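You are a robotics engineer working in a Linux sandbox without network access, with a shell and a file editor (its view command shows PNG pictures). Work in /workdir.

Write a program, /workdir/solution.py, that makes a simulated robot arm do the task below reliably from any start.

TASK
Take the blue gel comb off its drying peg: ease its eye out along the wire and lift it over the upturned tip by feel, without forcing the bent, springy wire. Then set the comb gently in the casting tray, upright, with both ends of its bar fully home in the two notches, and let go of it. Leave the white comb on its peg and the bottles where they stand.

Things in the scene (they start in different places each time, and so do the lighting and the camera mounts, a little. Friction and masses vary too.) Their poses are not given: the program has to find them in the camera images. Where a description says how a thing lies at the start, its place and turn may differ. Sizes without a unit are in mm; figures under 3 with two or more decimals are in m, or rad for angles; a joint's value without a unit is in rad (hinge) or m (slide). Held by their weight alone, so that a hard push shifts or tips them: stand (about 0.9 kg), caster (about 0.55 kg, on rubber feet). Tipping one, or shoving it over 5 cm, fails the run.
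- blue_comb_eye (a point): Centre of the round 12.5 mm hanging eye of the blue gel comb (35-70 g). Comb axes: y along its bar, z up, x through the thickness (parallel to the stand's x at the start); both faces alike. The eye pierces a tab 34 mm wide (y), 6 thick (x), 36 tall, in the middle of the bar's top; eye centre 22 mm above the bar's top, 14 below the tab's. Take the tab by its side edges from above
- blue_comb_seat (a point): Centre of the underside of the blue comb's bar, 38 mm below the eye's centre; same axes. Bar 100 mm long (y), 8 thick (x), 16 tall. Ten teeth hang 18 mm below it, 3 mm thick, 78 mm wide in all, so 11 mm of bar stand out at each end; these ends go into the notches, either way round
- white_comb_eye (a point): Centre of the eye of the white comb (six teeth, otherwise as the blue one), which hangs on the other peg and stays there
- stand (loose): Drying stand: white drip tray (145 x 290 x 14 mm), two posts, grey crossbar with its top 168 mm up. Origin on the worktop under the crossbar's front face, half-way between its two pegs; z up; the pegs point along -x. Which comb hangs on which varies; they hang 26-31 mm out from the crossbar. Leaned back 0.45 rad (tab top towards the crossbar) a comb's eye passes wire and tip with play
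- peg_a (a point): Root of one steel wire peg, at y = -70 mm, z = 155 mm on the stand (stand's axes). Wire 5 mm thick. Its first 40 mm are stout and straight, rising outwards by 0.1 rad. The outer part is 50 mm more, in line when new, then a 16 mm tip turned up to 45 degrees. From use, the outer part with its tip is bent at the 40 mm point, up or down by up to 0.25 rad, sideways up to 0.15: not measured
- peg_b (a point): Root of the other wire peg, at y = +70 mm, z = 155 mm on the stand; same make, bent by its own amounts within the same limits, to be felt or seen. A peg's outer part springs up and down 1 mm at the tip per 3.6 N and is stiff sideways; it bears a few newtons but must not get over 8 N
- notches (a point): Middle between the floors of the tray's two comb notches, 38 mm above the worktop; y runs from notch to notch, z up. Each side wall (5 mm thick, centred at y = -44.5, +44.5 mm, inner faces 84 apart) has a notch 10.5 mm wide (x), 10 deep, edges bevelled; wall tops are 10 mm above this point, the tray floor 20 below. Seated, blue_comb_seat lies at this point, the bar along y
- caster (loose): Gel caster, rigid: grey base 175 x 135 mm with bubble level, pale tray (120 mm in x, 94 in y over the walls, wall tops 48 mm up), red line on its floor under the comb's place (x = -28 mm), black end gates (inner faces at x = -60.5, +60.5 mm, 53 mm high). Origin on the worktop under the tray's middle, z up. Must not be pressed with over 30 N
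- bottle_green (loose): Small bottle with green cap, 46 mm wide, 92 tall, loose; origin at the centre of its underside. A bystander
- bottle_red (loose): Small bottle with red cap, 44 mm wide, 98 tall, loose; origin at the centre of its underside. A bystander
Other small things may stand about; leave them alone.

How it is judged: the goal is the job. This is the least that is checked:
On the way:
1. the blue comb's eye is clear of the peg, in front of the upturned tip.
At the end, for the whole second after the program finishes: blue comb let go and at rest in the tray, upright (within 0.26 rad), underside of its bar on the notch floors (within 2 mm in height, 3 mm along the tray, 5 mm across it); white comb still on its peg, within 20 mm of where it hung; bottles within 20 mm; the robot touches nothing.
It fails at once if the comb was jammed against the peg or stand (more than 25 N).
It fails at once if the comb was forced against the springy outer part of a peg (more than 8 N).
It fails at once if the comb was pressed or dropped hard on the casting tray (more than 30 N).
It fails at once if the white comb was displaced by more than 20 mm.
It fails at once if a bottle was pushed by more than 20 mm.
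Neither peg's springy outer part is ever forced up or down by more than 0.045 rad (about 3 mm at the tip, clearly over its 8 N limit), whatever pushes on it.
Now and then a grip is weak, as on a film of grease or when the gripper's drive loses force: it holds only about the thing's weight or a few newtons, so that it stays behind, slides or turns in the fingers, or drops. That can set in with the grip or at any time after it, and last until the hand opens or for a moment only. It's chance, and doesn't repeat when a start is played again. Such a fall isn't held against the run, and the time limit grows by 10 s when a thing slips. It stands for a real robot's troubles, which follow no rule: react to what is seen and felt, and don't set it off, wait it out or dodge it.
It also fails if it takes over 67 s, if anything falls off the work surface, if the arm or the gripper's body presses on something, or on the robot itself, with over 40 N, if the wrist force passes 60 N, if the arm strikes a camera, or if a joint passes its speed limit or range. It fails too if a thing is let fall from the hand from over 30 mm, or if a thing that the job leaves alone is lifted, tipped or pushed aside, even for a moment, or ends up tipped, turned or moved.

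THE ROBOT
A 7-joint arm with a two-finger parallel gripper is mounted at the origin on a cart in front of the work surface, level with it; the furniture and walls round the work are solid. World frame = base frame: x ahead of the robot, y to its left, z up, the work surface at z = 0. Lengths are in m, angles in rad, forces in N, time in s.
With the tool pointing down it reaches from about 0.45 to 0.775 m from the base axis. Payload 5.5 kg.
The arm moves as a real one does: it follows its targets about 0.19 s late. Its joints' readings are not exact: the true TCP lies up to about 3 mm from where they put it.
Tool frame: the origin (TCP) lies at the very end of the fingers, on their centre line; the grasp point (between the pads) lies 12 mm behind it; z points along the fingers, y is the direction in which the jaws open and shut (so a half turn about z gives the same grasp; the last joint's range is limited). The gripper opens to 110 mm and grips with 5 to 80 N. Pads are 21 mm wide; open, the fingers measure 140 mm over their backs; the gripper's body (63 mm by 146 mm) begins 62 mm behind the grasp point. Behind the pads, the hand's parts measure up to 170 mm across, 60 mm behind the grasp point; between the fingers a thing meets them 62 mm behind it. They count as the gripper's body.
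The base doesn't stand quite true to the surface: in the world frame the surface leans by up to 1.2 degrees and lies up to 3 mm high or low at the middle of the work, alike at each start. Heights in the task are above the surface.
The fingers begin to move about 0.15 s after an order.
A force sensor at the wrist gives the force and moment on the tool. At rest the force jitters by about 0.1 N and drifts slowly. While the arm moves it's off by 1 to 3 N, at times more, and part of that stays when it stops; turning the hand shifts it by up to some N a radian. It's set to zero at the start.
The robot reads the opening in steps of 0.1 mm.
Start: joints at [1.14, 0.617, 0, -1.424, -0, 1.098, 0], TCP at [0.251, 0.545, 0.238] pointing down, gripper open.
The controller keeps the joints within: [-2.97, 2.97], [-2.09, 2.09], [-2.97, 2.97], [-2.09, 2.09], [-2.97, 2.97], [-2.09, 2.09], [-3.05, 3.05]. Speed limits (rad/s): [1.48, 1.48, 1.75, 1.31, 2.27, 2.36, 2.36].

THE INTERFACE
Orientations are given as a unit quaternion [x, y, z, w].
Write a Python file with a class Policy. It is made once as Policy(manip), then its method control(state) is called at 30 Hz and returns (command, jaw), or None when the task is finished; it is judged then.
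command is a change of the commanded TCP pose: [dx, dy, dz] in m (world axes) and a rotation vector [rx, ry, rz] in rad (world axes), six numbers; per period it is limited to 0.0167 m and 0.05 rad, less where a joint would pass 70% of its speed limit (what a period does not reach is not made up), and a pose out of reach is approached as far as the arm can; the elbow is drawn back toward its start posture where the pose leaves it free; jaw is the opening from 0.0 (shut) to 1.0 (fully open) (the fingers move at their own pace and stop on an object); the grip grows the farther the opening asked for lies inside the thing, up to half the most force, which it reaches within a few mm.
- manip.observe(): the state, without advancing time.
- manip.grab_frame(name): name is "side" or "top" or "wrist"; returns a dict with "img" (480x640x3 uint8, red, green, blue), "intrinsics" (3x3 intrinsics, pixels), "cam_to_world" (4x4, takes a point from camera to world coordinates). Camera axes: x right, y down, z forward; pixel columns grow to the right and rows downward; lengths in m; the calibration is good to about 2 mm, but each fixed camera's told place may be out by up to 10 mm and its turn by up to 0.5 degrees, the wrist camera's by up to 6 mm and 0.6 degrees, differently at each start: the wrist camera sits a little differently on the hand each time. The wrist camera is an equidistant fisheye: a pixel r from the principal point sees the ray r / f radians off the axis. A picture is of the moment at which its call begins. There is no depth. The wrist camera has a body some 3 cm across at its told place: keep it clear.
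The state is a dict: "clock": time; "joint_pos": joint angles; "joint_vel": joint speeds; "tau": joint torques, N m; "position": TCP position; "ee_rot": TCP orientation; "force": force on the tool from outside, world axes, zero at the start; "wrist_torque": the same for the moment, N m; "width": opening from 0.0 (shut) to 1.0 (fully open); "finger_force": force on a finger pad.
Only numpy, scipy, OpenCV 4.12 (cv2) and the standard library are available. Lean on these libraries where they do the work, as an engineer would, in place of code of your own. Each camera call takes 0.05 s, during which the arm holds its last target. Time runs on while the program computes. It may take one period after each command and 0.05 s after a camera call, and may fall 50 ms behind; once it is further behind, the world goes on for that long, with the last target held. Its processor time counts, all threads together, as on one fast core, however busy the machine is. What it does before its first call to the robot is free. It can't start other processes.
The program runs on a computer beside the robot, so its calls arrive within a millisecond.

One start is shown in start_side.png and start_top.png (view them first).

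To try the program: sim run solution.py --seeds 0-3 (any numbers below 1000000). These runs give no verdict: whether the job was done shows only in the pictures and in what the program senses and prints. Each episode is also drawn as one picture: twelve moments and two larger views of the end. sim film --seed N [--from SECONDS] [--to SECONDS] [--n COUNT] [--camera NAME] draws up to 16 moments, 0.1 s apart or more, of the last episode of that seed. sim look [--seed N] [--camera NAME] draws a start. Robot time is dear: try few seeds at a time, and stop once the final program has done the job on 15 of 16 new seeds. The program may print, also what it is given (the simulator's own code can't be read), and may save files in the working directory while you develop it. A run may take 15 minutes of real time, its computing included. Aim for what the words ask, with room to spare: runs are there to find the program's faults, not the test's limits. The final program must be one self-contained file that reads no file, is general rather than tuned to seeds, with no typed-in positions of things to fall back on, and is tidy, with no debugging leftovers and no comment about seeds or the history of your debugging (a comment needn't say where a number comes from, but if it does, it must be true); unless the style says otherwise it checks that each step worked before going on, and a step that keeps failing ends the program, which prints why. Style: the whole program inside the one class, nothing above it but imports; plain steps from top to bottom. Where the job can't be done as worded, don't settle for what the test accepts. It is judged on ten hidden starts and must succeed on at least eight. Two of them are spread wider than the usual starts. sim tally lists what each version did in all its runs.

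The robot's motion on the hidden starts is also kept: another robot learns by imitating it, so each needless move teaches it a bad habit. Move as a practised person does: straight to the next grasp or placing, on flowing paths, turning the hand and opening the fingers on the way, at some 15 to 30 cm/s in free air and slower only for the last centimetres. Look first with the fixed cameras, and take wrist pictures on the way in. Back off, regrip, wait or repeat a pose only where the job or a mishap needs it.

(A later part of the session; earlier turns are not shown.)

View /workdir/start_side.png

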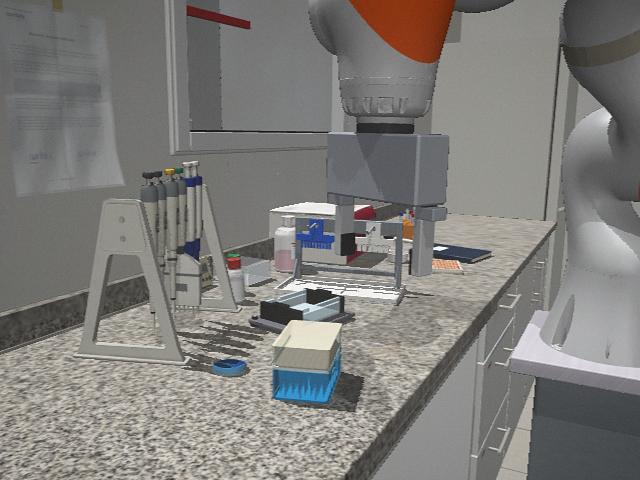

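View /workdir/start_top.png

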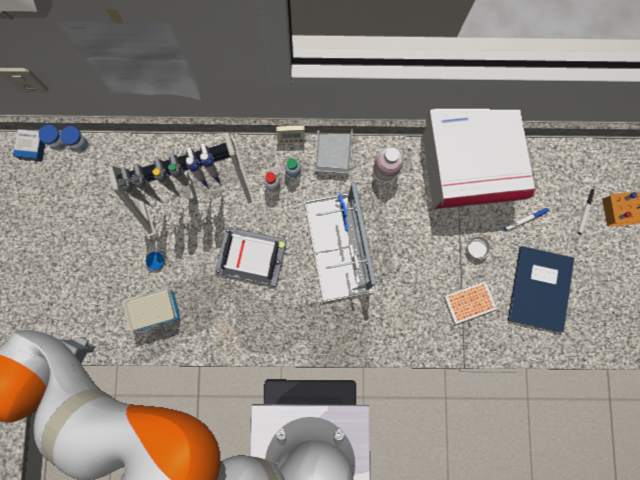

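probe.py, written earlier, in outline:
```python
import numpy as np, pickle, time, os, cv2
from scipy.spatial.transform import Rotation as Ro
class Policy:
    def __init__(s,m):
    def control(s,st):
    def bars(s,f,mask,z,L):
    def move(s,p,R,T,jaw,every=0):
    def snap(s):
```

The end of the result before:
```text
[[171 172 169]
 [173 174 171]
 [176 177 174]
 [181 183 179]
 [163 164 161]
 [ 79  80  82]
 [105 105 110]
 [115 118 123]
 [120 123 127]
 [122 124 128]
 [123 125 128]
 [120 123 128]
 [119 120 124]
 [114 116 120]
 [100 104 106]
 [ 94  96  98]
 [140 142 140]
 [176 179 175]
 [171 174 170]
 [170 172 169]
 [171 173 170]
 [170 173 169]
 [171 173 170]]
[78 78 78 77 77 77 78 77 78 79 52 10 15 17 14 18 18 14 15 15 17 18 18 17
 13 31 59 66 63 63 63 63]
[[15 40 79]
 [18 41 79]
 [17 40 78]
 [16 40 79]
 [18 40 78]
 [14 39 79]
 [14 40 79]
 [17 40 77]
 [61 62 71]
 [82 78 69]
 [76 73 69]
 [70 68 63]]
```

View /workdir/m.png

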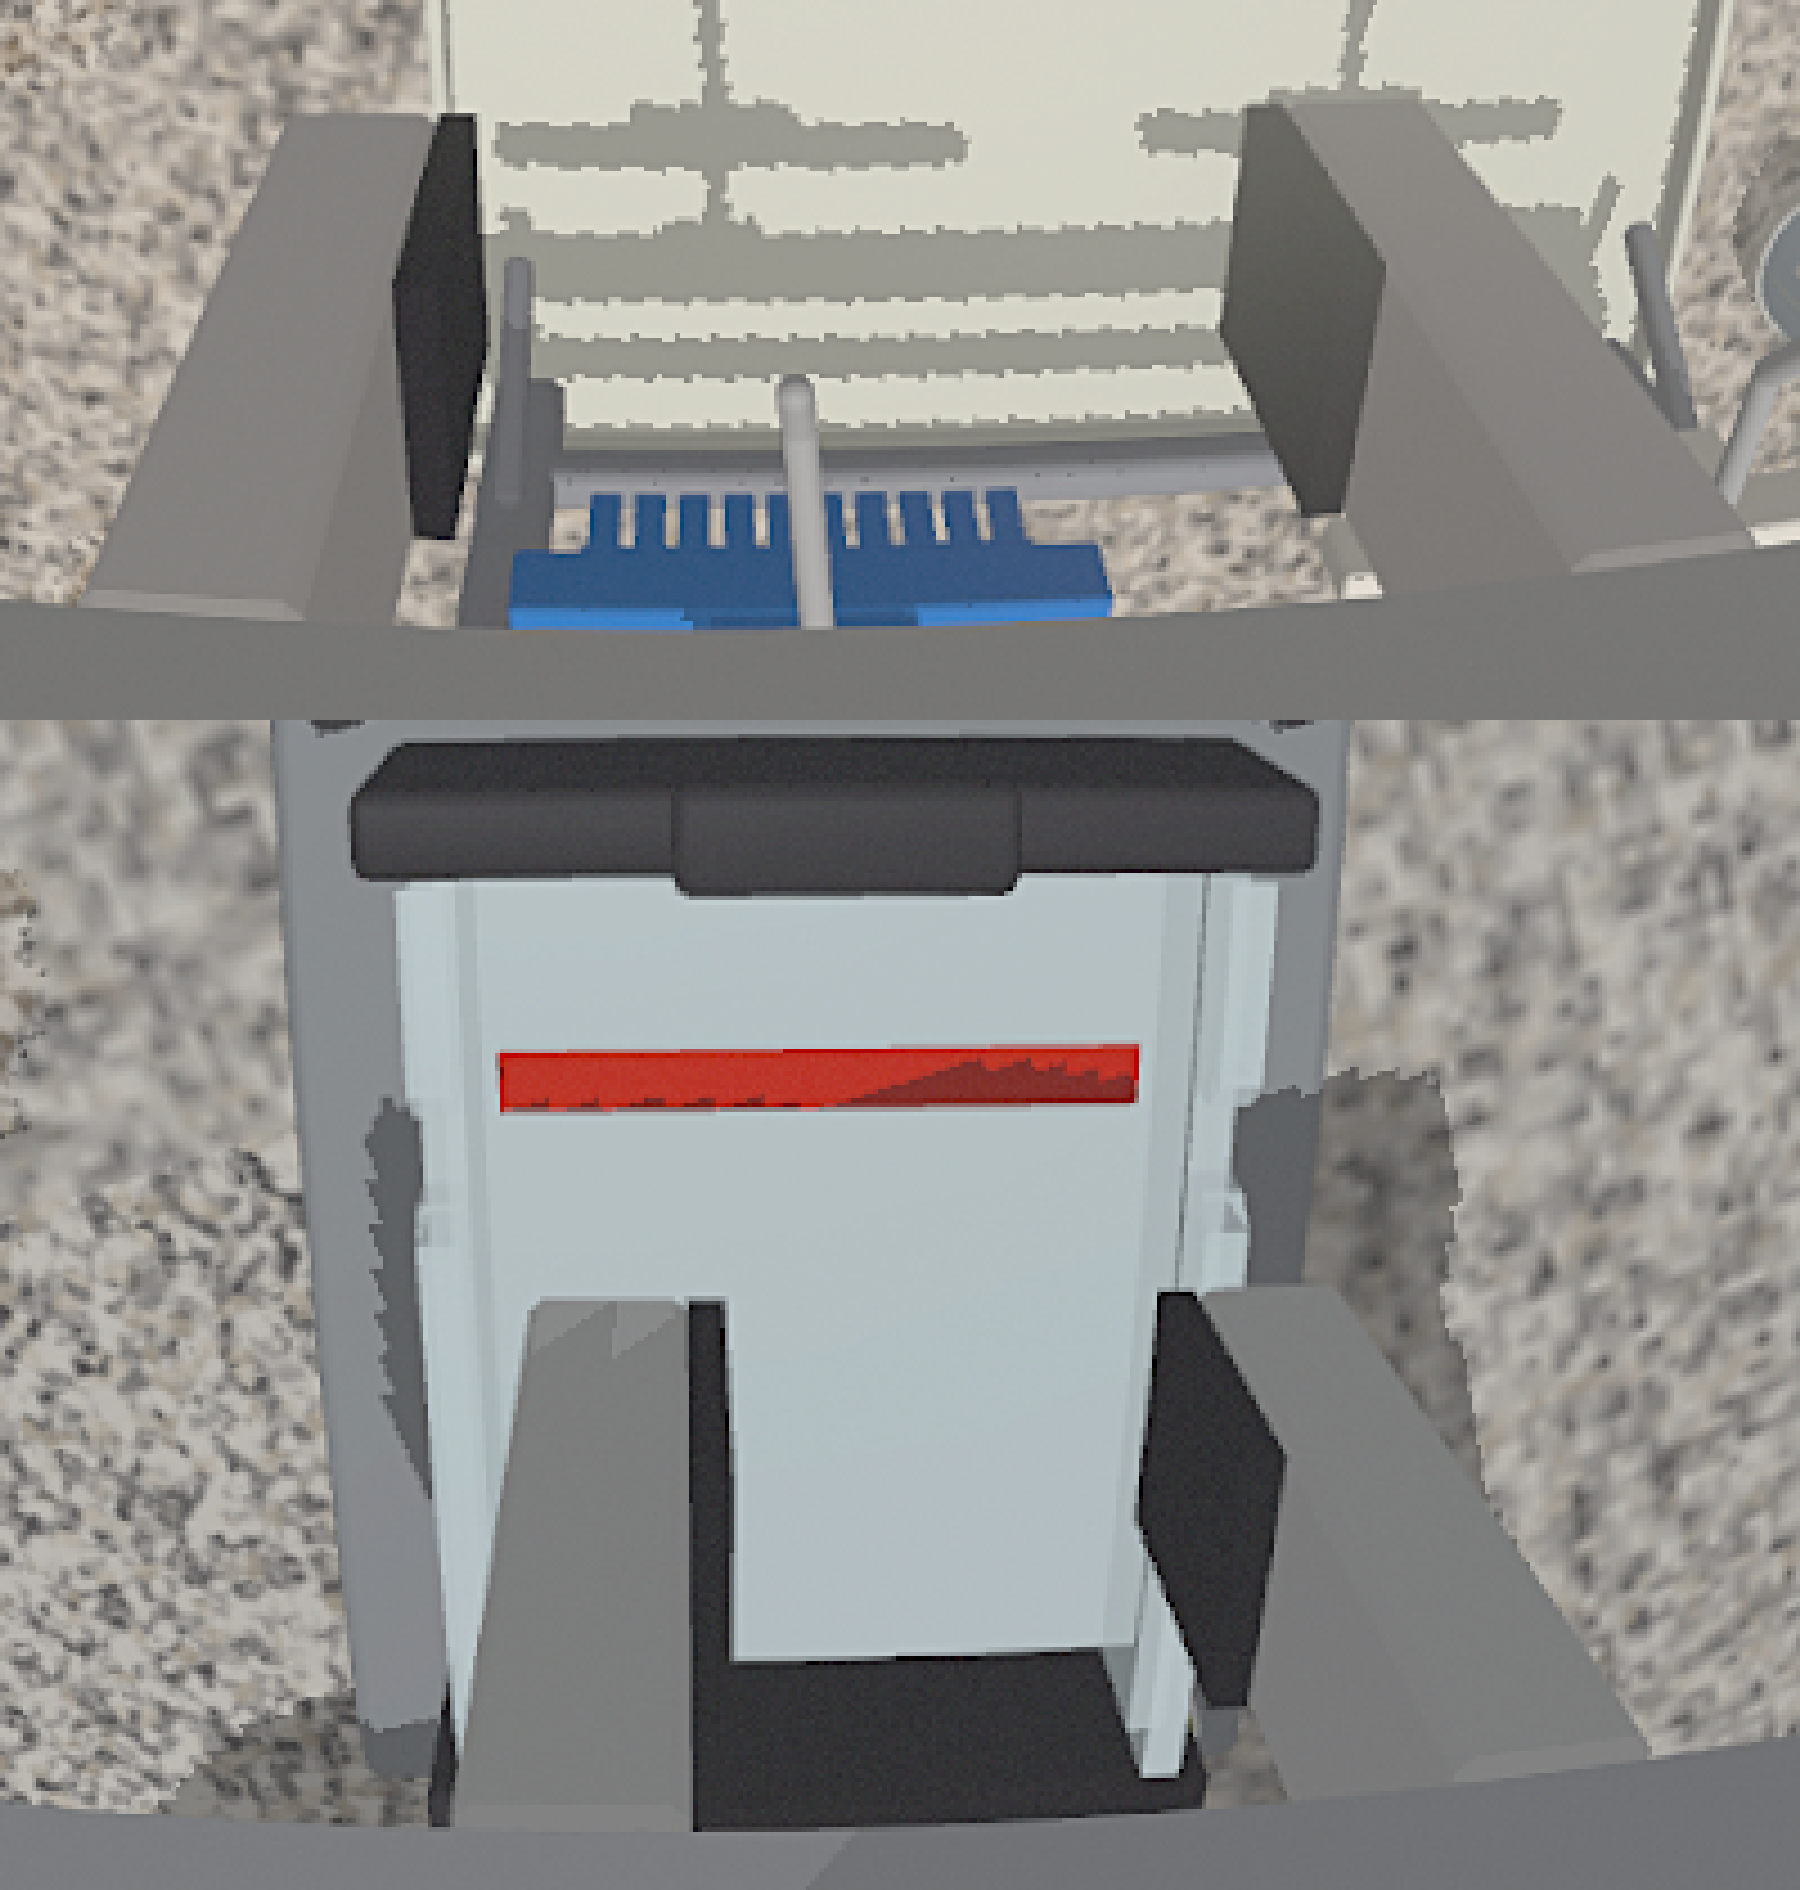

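```bash
cd /workdir; cat > proto.py <<'E'
import pickle,sys,cv2,numpy as np,glob,time,itertools
from scipy.spatial.transform import Rotation as Ro
from scipy.optimize import least_squares
from scipy.ndimage import map_coordinates
np.set_printoptions(precision=4,suppress=True,linewidth=200)
def pose(t=(0,0,0),r=(0,0,0)):
    T=np.eye(4);T[:3,:3]=cv2.Rodrigues(np.array(r,float))[0];T[:3,3]=t;return T
def ap(T,p): return p@T[:3,:3].T+T[:3,3]
inv=np.linalg.inv
def proj(K,p):
    r=np.hypot(p[...,0],p[...,1])+1e-12
    return p[...,:2]*(K[0,0]*np.arctan2(r,p[...,2])/r)[...,None]+K[:2,2]
def outline(boxes,eye,hide=()):
    P,O,Tn,I=[],[],[],[]
    for bi,(lo,hi) in enumerate(boxes):
        for a in range(3):
            b,c=(a+1)%3,(a+2)%3
            n=int(round((hi[a]-lo[a])/.003))
            if n<1: continue
            for sb,sc in itertools.product((-1,1),repeat=2):
                p=np.zeros(3);p[b]=hi[b] if sb>0 else lo[b];p[c]=hi[c] if sc>0 else lo[c]
                if (sb*(eye[b]-p[b])>0)==(sc*(eye[c]-p[c])>0): continue
                q=np.tile(p,(n,1));q[:,a]=lo[a]+(np.arange(n)+.5)/n*(hi[a]-lo[a])
                o=np.zeros(3);o[b]=sb;o[c]=sc
                nn=np.cross(np.eye(3)[a],p-eye);nn*=np.sign(nn@o)/np.linalg.norm(nn)
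                P.append(q);O.append(np.tile(nn,(n,1)));I.append(np.full(n,bi))
    P,O,I=np.vstack(P),np.vstack(O),np.concatenate(I)
    d=P+.0008*O-eye
    t=(boxes[:,:,None,:]-eye)/d
    hid=(t.min(1).max(-1)<t.max(1).min(-1)).any(0)
    return P[~hid],O[~hid],I[~hid]
def feats(img,name):
    r,g,b=img.astype(np.float32).transpose(2,0,1)
    if name=='comb': return (b>1.3*g+4)&(b>1.8*r), b-r
    if name=='line': return (r>1.6*g+10)&(r>1.6*b+10), r-g
    return g<36,-g
def edges(img,name,K,T,boxes,rng,wide=0):
    P,O,I=outline(boxes,inv(T)[:3,3])
    uv=proj(K,ap(T,P));n=proj(K,ap(T,P+1e-4*O))-uv;n/=np.linalg.norm(n,axis=1)[:,None]
    m,F=feats(img,name)
    if wide:
        s=np.arange(-wide,wide+1,2);S=np.stack(np.meshgrid(s,s),-1).reshape(-1,1,2)
        look=lambda q: cv2.remap(m.astype(np.float32),q.astype(np.float32),None,cv2.INTER_NEAREST)
        sc=(look(uv-2*n+S)*(1-look(uv+3*n+S))).sum(1);uv=uv+S[sc.argmax()]
    t=np.arange(-rng-2,rng+2.01,.5)
    q=(uv[:,None]+t[:,None]*n[:,None]).astype(np.float32)
    M=cv2.remap(m.astype(np.float32),q,None,cv2.INTER_LINEAR);f=cv2.remap(F,q,None,cv2.INTER_LINEAR)
    ok=(M[:,1:-7]>.9)&(M[:,7:-1]<.1)&(M[:,8:]<.1)
    drop=f[:,3:-5]-f[:,5:-3]
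    k=np.where(ok,drop,-1).argmax(1);i=np.arange(len(k));good=ok[i,k]&(drop[i,k]>5)
    w=f[i[:,None],k[:,None]+np.arange(1,8)];w=np.maximum(-np.diff(w,axis=1),0)+1e-6
    off=t[k+4]+(w@(np.arange(6)-2.5)*.5)/w.sum(1)
    good&=(uv>8).all(1)&(uv<[632,400]).all(1)
    return P[good],(uv+off[:,None]*n)[good],n[good],I[good]
COMB=np.array([[[-3,-17,-22],[3,17,14]],[[-4,-50,-38],[4,50,-22]],[[-1.5,-39,-56],[1.5,39,-38]]])*1e-3
def pads(w,L=.024,th=.003,hw=.0105,z0=0): return np.array([[[-hw,w/2,z0-L],[hw,w/2+th,z0]],[[-hw,-w/2-th,z0-L],[hw,-w/2,z0]]])
def tool(st):
    T=np.eye(4);T[:3,:3]=Ro.from_quat(st['ee_rot']).as_matrix();T[:3,3]=st['position'];return T
if __name__=='__main__':
  import probe
  out=[]
  for fn in sorted(glob.glob('d/q*')):
    top,log,fr=pickle.load(open(fn,'rb'))
    K=fr[0][1]['intrinsics'];M0=inv(tool(fr[0][0]))@fr[0][1]['cam_to_world']
    r,g,b=top['img'].astype(int).transpose(2,0,1)
    c,Rs=probe.Policy.bars(None,top,(b-r>50)&(b-g>30),.14,.095);n,Rc=probe.Policy.bars(None,top,(r-g>60)&(r-b>60),.018,.078)
    C0=pose([c[0],c[1],.154]);C0[:3,:3]=Rs;L0=pose(n);L0[:3,:3]=Rc
    x=np.zeros(18+7)
    def model(x,name,st,f):
        M=M0@pose(x[:3],x[3:6]);cam=inv(f['cam_to_world']@inv(M0)@M)
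        if name=='pad': return inv(M),pads(st['width']*.11+x[24],.024+x[18],.003+x[19],.0105+x[20],x[23])
        if name=='comb': return cam@C0@pose(x[6:9],x[9:12]),COMB
        return cam@L0@pose(x[12:15],x[15:18]),np.array([[[-.0035-x[21],-.04-x[22],0],[.0035+x[21],.04+x[22],.0002]]])
    use=[('pad',i) for i in (0,3,7,14,21)]+[('comb',i) for i in range(11,20)]+[('line',i) for i in (6,7,8,21,22)]
    sig=np.r_[[.004]*3,[.007]*3,.02,.02,.01,.05,.1,.1,.02,.02,.01,.02,.02,.1,[.003]*5,.002,.001]
    for it,(rng,wide) in enumerate([(6,50),(6,10),(4,0),(3,0),(2,0)]):
        S=[]
        for name,i in use:
            T,B=model(x,name,*fr[i]);P,uv,nn,I=edges(fr[i][1]['img'],name,K,T,B,rng,min(wide,20) if name=='pad' else wide)
            S.append((name,i,(P-B[I,0])/(B[I,1]-B[I,0]),uv,nn,I))
        def res(x,split=False):
            o=[]
            for name,i,U,uv,nn,I in S:
                T,B=model(x,name,*fr[i]);o.append(((proj(K,ap(T,B[I,0]+U*(B[I,1]-B[I,0])))-uv)*nn).sum(1))
            return o if split else np.concatenate(o+[.5*x/sig])
        x=least_squares(res,x,x_scale=sig,loss='soft_l1',f_scale=.5).x
    print('mount',x[:6],'\ncomb',(C0@pose(x[6:9]))[:3,3],x[9:12],'\nline',(L0@pose(x[12:15]))[:3,3],x[15:18],'\ndims L th hw lw ll z0 w',x[18:]*1000)
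    print([(s[0],s[1],len(r),round(float(np.median(abs(r))),2),round(float(np.median(r)),2)) for s,r in zip(S,res(x,True))])
    row=[]
    for j in (12,14,19):
        im=cv2.resize(fr[j][1]['img'][200:420,230:490,::-1],None,fx=2.5,fy=2.5)
        for s,r in zip(S,res(x,True)):
            if s[1]==j or (s[0]=='pad' and s[1]==14):
                for u,nn,e in zip(s[3],s[4],r):
                    a=(u-[230,200]+.5)*2.5-.5;cv2.circle(im,tuple(np.int32(a)),1,(0,255,0),-1);cv2.line(im,tuple(np.int32(a)),tuple(np.int32(a+nn*e*20)),(0,0,255))
        row.append(im)
    out.append(np.hstack(row))
  cv2.imwrite('m.png',np.vstack(out))
E
python3 proto.py
```

View /workdir/m.png

```text
[(np.float64(0.005), array([ 0.633, -0.119,  0.14 ]), array([0.009, 0.099])), (np.float64(0.026), array([0.412, 0.348, 0.14 ]), array([0.005, 0.072])), (np.float64(0.073), array([0.792, 0.282, 0.14 ]), array([0.009, 0.023]))]
[(np.float64(0.002), array([0.473, 0.192, 0.018]), array([0.007, 0.08 ])), (np.float64(0.062), array([ 0.412, -0.453,  0.018]), array([0.021, 0.029])), (np.float64(0.064), array([ 0.409, -0.422,  0.018]), array([0.018, 0.025]))]
mount [-0.0036 -0.0028 -0.0003  0.0033  0.0066  0.0062] 
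comb [ 0.6294 -0.1234  0.1504] [-0.0015  0.0604  0.0124] 
line [0.4696 0.1886 0.0191] [0.0032 0.011  0.005 ] 
dims L th hw lw ll z0 w [ 2.3669 -0.114  -0.0801  0.3654 -0.0156 -2.9633 -0.4703]
[('pad', 0, 67, 0.1, -0.01), ('pad', 3, 66, 0.1, 0.0), ('pad', 7, 66, 0.09, 0.04), ('pad', 14, 66, 0.09, 0.0), ('pad', 21, 57, 0.11, 0.01), ('comb', 11, 46, 0.72, 0.72), ('comb', 12, 88, 0.43, 0.34), ('comb', 13, 99, 0.52, 0.13), ('comb', 14, 99, 0.39, 0.06), ('comb', 15, 100, 0.42, 0.01), ('comb', 16, 98, 0.35, 0.32), ('comb', 17, 83, 0.34, 0.28), ('comb', 18, 95, 0.45, 0.43), ('comb', 19, 83, 0.48, 0.44), ('line', 6, 60, 0.08, 0.04), ('line', 7, 60, 0.1, -0.01), ('line', 8, 53, 0.09, -0.06), ('line', 21, 60, 0.16, -0.09), ('line', 22, 60, 0.17, 0.08)]
[(np.float64(0.004), array([ 0.497, -0.081,  0.14 ]), array([0.011, 0.096])), (np.float64(0.068), array([0.772, 0.323, 0.14 ]), array([0.009, 0.028])), (np.float64(0.086), array([0.513, 0.416, 0.14 ]), array([0.04 , 0.041]))]
[(np.float64(0.002), array([0.514, 0.249, 0.018]), array([0.007, 0.079])), (np.float64(0.042), array([ 0.442, -0.436,  0.018]), array([0.027, 0.055])), (np.float64(0.048), array([ 0.42 , -0.398,  0.018]), array([0.03 , 0.052]))]
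mount [ 0.0033 -0.0016 -0.0009  0.0046 -0.0007  0.0052] 
comb [ 0.5063 -0.0997  0.1507] [ 0.0013  0.0582 -0.002 ] 
line [0.5237 0.2325 0.0194] [ 0.0006  0.0005 -0.0061] 
dims L th hw lw ll z0 w [ 2.4813 -0.1152 -0.0544  0.4711 -0.1624 -2.8665 -0.4966]
[('pad', 0, 44, 0.13, 0.08), ('pad', 3, 50, 0.09, -0.02), ('pad', 7, 37, 0.1, 0.01), ('pad', 14, 55, 0.08, -0.03), ('pad', 21, 47, 0.14, -0.01), ('comb', 11, 38, 1.04, 1.04), ('comb', 12, 90, 0.34, 0.34), ('comb', 13, 94, 0.59, 0.14), ('comb', 14, 88, 0.52, 0.17), ('comb', 15, 87, 0.44, 0.03), ('comb', 16, 82, 0.44, 0.08), ('comb', 17, 85, 0.56, 0.44), ('comb', 18, 77, 0.17, 0.09), ('comb', 19, 63, 0.45, 0.13), ('line', 6, 53, 0.1, 0.02), ('line', 7, 56, 0.08, 0.02), ('line', 8, 57, 0.11, 0.0), ('line', 21, 60, 0.16, -0.04), ('line', 22, 60, 0.15, 0.0)]
```

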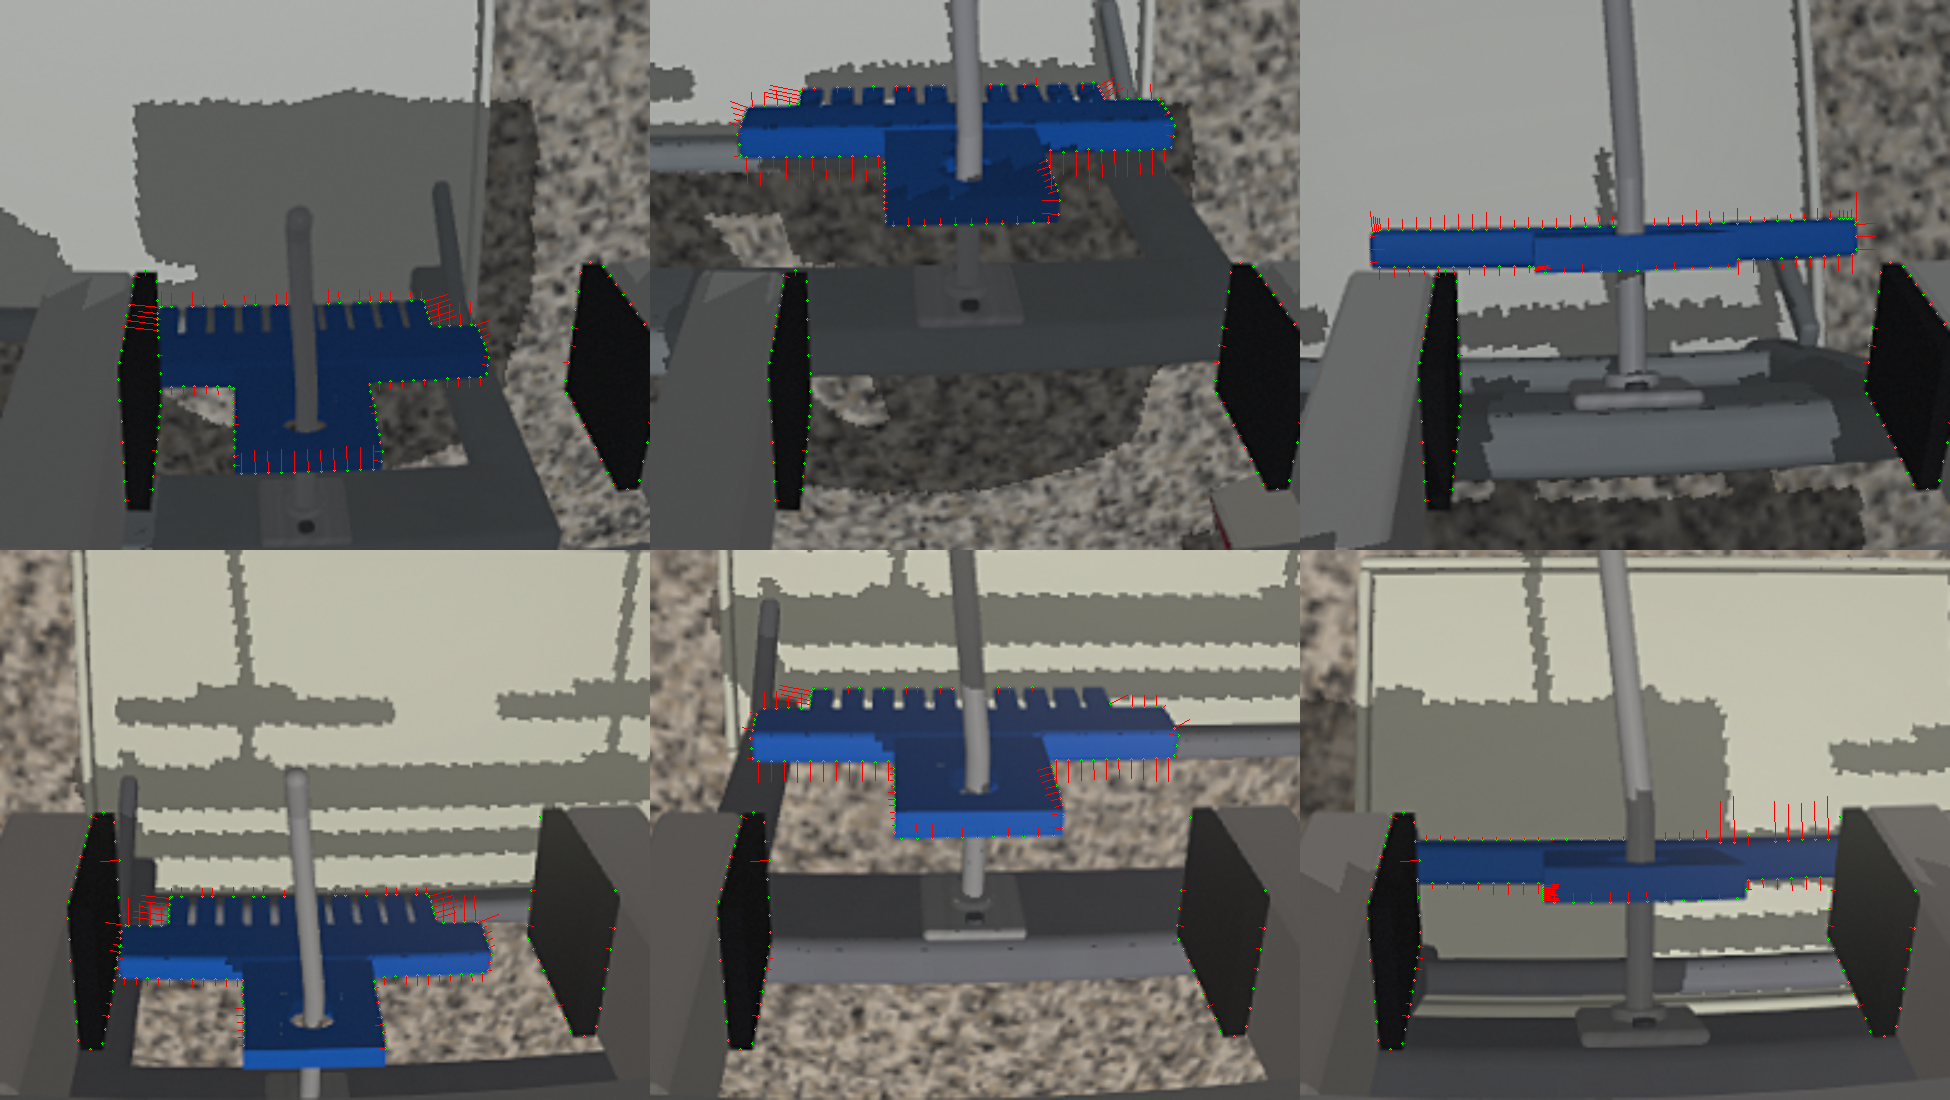

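```bash
cd /workdir; cat > proto2.py <<'E'
from proto import *
import probe
def edges2(img,name,K,T,boxes,rad,rng,wide):
    P,uv,n,I=edges(img,name,K,T,boxes,rng,wide)
    eye=inv(T)[:3,3]
    P0,O,I0=outline(boxes,eye)
    idx=[np.argmin(((P0-p)**2).sum(1)) for p in P]
    return P,uv,n,I,O[idx]
out=[]
for fn in sorted(glob.glob('d/q*')):
    top,log,fr=pickle.load(open(fn,'rb'))
    K=fr[0][1]['intrinsics'];M0=inv(tool(fr[0][0]))@fr[0][1]['cam_to_world']
    r,g,b=top['img'].astype(int).transpose(2,0,1)
    c,Rs=probe.Policy.bars(None,top,(b-r>50)&(b-g>30),.14,.095);n,Rc=probe.Policy.bars(None,top,(r-g>60)&(r-b>60),.018,.078)
    C0=pose([c[0],c[1],.154]);C0[:3,:3]=Rs;L0=pose(n);L0[:3,:3]=Rc
    x=np.zeros(18+7+7)
    def model(x,name,st,f):
        M=M0@pose(x[:3],x[3:6]);cam=inv(f['cam_to_world']@inv(M0)@M)
        if name=='pad': return inv(M),pads(st['width']*.11+x[24],.024+x[18],.003+x[19],.0105+x[20],x[23]),np.zeros(2),0
        if name=='comb':
            B=COMB.copy();B[2,0,1]-=x[28];B[2,1,1]+=x[28];B[2,0,2]-=x[29]
            return cam@C0@pose(x[6:9],x[9:12]),B,x[25:28],x[30]*1000
        return cam@L0@pose(x[12:15],x[15:18]),np.array([[[-.0035-x[21],-.04-x[22],0],[.0035+x[21],.04+x[22],.0002]]]),np.zeros(1),0
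    use=[('pad',i) for i in (0,3,7,14,21)]+[('comb',i) for i in range(11,20)]+[('line',i) for i in (6,7,8,21,22)]
    sig=np.r_[[.004]*3,[.007]*3,.02,.02,.01,.05,.1,.1,.02,.02,.01,.02,.02,.1,[.003]*5,.002,.001,[.002]*5,.0005,.001]
    for it,(rng,wide) in enumerate([(6,50),(6,10),(4,0),(3,0),(3,0)]):
        S=[]
        for name,i in use:
            T,B,rad,_=model(x,name,*fr[i]);P,uv,nn,I,O=edges2(fr[i][1]['img'],name,K,T,B,rad,rng,min(wide,20) if name=='pad' else wide)
            S.append((name,i,(P-B[I,0])/(B[I,1]-B[I,0]),uv,nn,I,O))
        def res(x,split=False):
            o=[]
            for name,i,U,uv,nn,I,O in S:
                T,B,rad,bias=model(x,name,*fr[i]);P=B[I,0]+U*(B[I,1]-B[I,0])-O*(rad[I]*(abs(O).sum(1)-1))[:,None]
                o.append(((proj(K,ap(T,P))-uv)*nn).sum(1)+bias)
            return o if split else np.concatenate(o+[.5*x/sig])
        x=least_squares(res,x,x_scale=sig,loss='soft_l1',f_scale=.3).x
    print('mount',x[:6],'\ncomb',(C0@pose(x[6:9]))[:3,3],x[9:12],'\nline',(L0@pose(x[12:15]))[:3,3],x[15:18],'\ndims L th hw lw ll z0 w | r r r tw tl bias',x[18:]*1000)
    print([(s[0],s[1],len(r),round(float(np.median(abs(r))),2),round(float(np.median(r)),2)) for s,r in zip(S,res(x,True))])
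E
python3 proto2.py | grep -v float64
```

```text
mount [-0.0036 -0.0036  0.0021  0.0021  0.0062  0.0066] 
comb [ 0.6294 -0.1225  0.1504] [0.0016 0.0608 0.0135] 
line [0.4695 0.1884 0.0165] [0.0023 0.0117 0.0045] 
dims L th hw lw ll z0 w | r r r tw tl bias [ 2.3551 -0.1125 -0.0816  0.3708  0.0142 -0.5342 -0.4867 -0.9501  1.1051  0.288  -0.9351  0.3596 -0.4536  0.    ]
[('pad', 0, 67, 0.11, 0.0), ('pad', 3, 66, 0.1, -0.0), ('pad', 7, 66, 0.09, 0.04), ('pad', 14, 66, 0.09, 0.02), ('pad', 21, 57, 0.11, 0.01), ('comb', 11, 43, 0.13, -0.1), ('comb', 12, 87, 0.14, -0.08), ('comb', 13, 97, 0.1, -0.04), ('comb', 14, 98, 0.12, 0.0), ('comb', 15, 96, 0.1, -0.0), ('comb', 16, 91, 0.15, 0.08), ('comb', 17, 81, 0.14, 0.03), ('comb', 18, 83, 0.17, 0.08), ('comb', 19, 82, 0.12, 0.02), ('line', 6, 60, 0.08, 0.07), ('line', 7, 60, 0.1, -0.02), ('line', 8, 53, 0.08, -0.03), ('line', 21, 60, 0.13, -0.1), ('line', 22, 60, 0.11, 0.05)]
mount [ 0.0034 -0.0023  0.001   0.003  -0.0017  0.0052] 
comb [ 0.5058 -0.099   0.1509] [ 0.0016  0.0581 -0.0013] 
line [0.5236 0.232  0.017 ] [-0.0005 -0.0004 -0.0065] 
dims L th hw lw ll z0 w | r r r tw tl bias [ 2.4608 -0.1246 -0.0543  0.4772 -0.1323 -0.9642 -0.5115 -0.7483  1.2531 -0.744  -1.1943 -0.5486 -0.282   0.    ]
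[('pad', 0, 44, 0.15, 0.09), ('pad', 3, 52, 0.09, -0.01), ('pad', 7, 36, 0.1, 0.03), ('pad', 14, 56, 0.1, -0.03), ('pad', 21, 46, 0.14, -0.02), ('comb', 11, 36, 0.1, -0.03), ('comb', 12, 90, 0.15, -0.09), ('comb', 13, 96, 0.11, 0.04), ('comb', 14, 85, 0.13, -0.03), ('comb', 15, 88, 0.15, 0.05), ('comb', 16, 85, 0.25, 0.02), ('comb', 17, 86, 0.28, 0.01), ('comb', 18, 73, 0.1, -0.04), ('comb', 19, 61, 0.28, -0.09), ('line', 6, 53, 0.07, 0.03), ('line', 7, 57, 0.09, 0.04), ('line', 8, 58, 0.1, -0.01), ('line', 21, 60, 0.09, -0.02), ('line', 22, 60, 0.09, -0.03)]
```

```bash
cd /workdir; cat >> proto2.py <<'E'
    C=C0@pose(x[6:9],x[9:12]);M=M0@pose(x[:3],x[3:6])
    yaw=np.arctan2(-C[0,1],C[1,1]);W=pose(ap(C,np.array([0,0,.00375])),[0,0,yaw])
    def wire(q,s):
        d,up,side,ta,tl=[q[:,i,None] for i in range(5)]
        dr=lambda e,a:np.stack([-np.cos(e)*np.cos(a),np.cos(e)*np.sin(a),np.sin(e)],-1)
        return (d+np.minimum(s,0))[...,None]*dr(.1,0.)+np.clip(s,0,.05)[...,None]*dr(.1+up,side)+(np.maximum(s-.05,0)*tl)[...,None]*dr(.1+up+ta,side)
    views=[]
    for i in (11,12,13,14,15):
        f=fr[i][1];g=cv2.GaussianBlur(np.log(f['img'].astype(np.float32)+10),(0,0),.7)
        g=np.dstack([g.mean(2),3*(g[...,2]-g[...,1])])
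        gx,gy=cv2.Sobel(g,-1,1,0)/8,cv2.Sobel(g,-1,0,1)/8
        views.append((inv(f['cam_to_world']@inv(M0)@M)@W,np.dstack([(gx*gx).sum(2),(gx*gy).sum(2),(gy*gy).sum(2)]),f['img']))
    s=np.array([.005,.015,.025,.035,.043,.049,.055,.06,.066])
    def sil(q,T):
        P=ap(T,wire(q,s));uv=proj(K,P);rad=(K[0,0]*.0025/np.linalg.norm(P,axis=-1))[...,None]
        t=np.diff(uv,axis=1);t/=np.linalg.norm(t,axis=-1,keepdims=True);n=t[...,::-1]*[1,-1]
        a=np.linspace(-1.1,1.1,7)[:,None];cap=t[:,-1:]*np.cos(a)+n[:,-1:]*np.sin(a)
        N=np.hstack([n,-n,cap]);idx=np.r_[1:9,1:9,[8]*7]
        return uv[:,idx]+rad[:,idx]*N,N
    def score(q,views):
        tot=0
        for T,J,_ in views:
            uv,N=sil(q,T);j=cv2.remap(J,uv.astype(np.float32),None,cv2.INTER_LINEAR)
            e=j[...,0]*N[...,0]**2+2*j[...,1]*N[...,0]*N[...,1]+j[...,2]*N[...,1]**2
            tr=j[...,0]+j[...,2]
            tot=tot+((2*e-tr)/(tr+1e-6)*np.sqrt(tr)/(np.sqrt(tr)+.06)).mean(1)
        return tot/len(views)
    def fit(views,ta=.685,tl=1):
        q=np.array([.0115,0,0,ta,tl]);
        for half,n in (([.004,.28,.17],(7,35,23)),([.0013,.024,.015],(7,7,7)),([.0004,.008,.005],(5,5,5))):
            G=np.stack(np.meshgrid(*[np.linspace(-h,h,k) for h,k in zip(half,n)]),-1).reshape(-1,3);Q=q+np.c_[G,0*G[:,:2]]
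            sc=score(Q,views);q=Q[sc.argmax()]
        return q,sc.max()
    t0=time.time();q,sc=fit(views);print('wire',q,sc,time.time()-t0)
    for k in range(5): print('  loo',*fit(views[:k]+views[k+1:]))
    for ta in (.585,.685,.785):
        for tl in (.84,1,1.15): print('  ta',*fit(views,ta,tl))
    row=[]
    for T,J,im in views:
        uv,N=sil(q[None],T);c=np.int32(uv[0].mean(0))-[30,75];im=cv2.resize(im[c[1]:c[1]+150,c[0]:c[0]+60,::-1],None,fx=6,fy=6,interpolation=cv2.INTER_CUBIC)
        for u in uv[0]: cv2.circle(im,tuple(np.int32((u-c+.5)*6)),2,(0,0,255),-1)
        row.append(im)
    out.append(np.hstack(row))
cv2.imwrite('m.png',np.vstack(out))
E
python3 proto2.py | grep -E "wire|loo|ta "
```

View /workdir/m.png

```text
wire [ 0.0157  0.288  -0.0748  0.685   1.    ] 0.6578601192901863 0.07296967506408691
  loo [ 0.0128  0.2101 -0.0668  0.685   1.    ] 0.708277961945155
  loo [ 0.0157  0.292  -0.0748  0.685   1.    ] 0.6827347241554782
  loo [ 0.0155  0.288  -0.0748  0.685   1.    ] 0.6406785943872358
  loo [ 0.0157  0.288  -0.0748  0.685   1.    ] 0.6379072778463166
  loo [ 0.0157  0.288  -0.0748  0.685   1.    ] 0.6395499217647698
  ta [ 0.0157  0.292  -0.0723  0.585   0.84  ] 0.6856660400222017
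  ta [ 0.0124  0.2381 -0.0668  0.585   1.    ] 0.6863161934713702
  ta [ 0.01    0.2061 -0.0643  0.585   1.15  ] 0.6946076662628669
  ta [ 0.0153  0.2515 -0.0723  0.685   0.84  ] 0.6395658965983735
  ta [ 0.0157  0.288  -0.0748  0.685   1.    ] 0.6578601192901863
  ta [ 0.0102  0.1732 -0.0618  0.685   1.15  ] 0.673464493843311
  ta [ 0.0155  0.2181 -0.0693  0.785   0.84  ] 0.638639970737389
  ta [ 0.0131  0.1767 -0.0643  0.785   1.    ] 0.6247188869159235
  ta [ 0.0119  0.1727 -0.0643  0.785   1.15  ] 0.6260007047773739
wire [ 0.0115 -0.0824 -0.0952  0.685   1.    ] 0.6958771233739365 0.058423519134521484
  loo [ 0.0119 -0.0624 -0.0977  0.685   1.    ] 0.7017378903165425
  loo [ 0.0115 -0.0864 -0.0952  0.685   1.    ] 0.7073201725436151
  loo [ 0.0115 -0.0824 -0.0952  0.685   1.    ] 0.6893754807796354
  loo [ 0.0117 -0.0784 -0.0977  0.685   1.    ] 0.6995547368474762
  loo [ 0.0115 -0.0824 -0.0952  0.685   1.    ] 0.6955931101521479
  ta [ 0.0126 -0.0534 -0.0977  0.585   0.84  ] 0.7030265231370718
  ta [ 0.01   -0.0904 -0.0927  0.585   1.    ] 0.671967317069781
  ta [ 0.0084 -0.0859 -0.0902  0.585   1.15  ] 0.6671562328504105
  ta [ 0.0153  0.0249 -0.1057  0.685   0.84  ] 0.6660038053648526
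  ta [ 0.0115 -0.0824 -0.0952  0.685   1.    ] 0.6958771233739365
  ta [ 0.0095 -0.1038 -0.0927  0.685   1.15  ] 0.6732098987476152
  ta [ 0.0153 -0.0245 -0.1057  0.785   0.84  ] 0.6437267911603202
  ta [ 0.0121 -0.1078 -0.0977  0.785   1.    ] 0.6829355309319469
  ta [ 0.01   -0.1358 -0.0927  0.785   1.15  ] 0.6774731532370588
```

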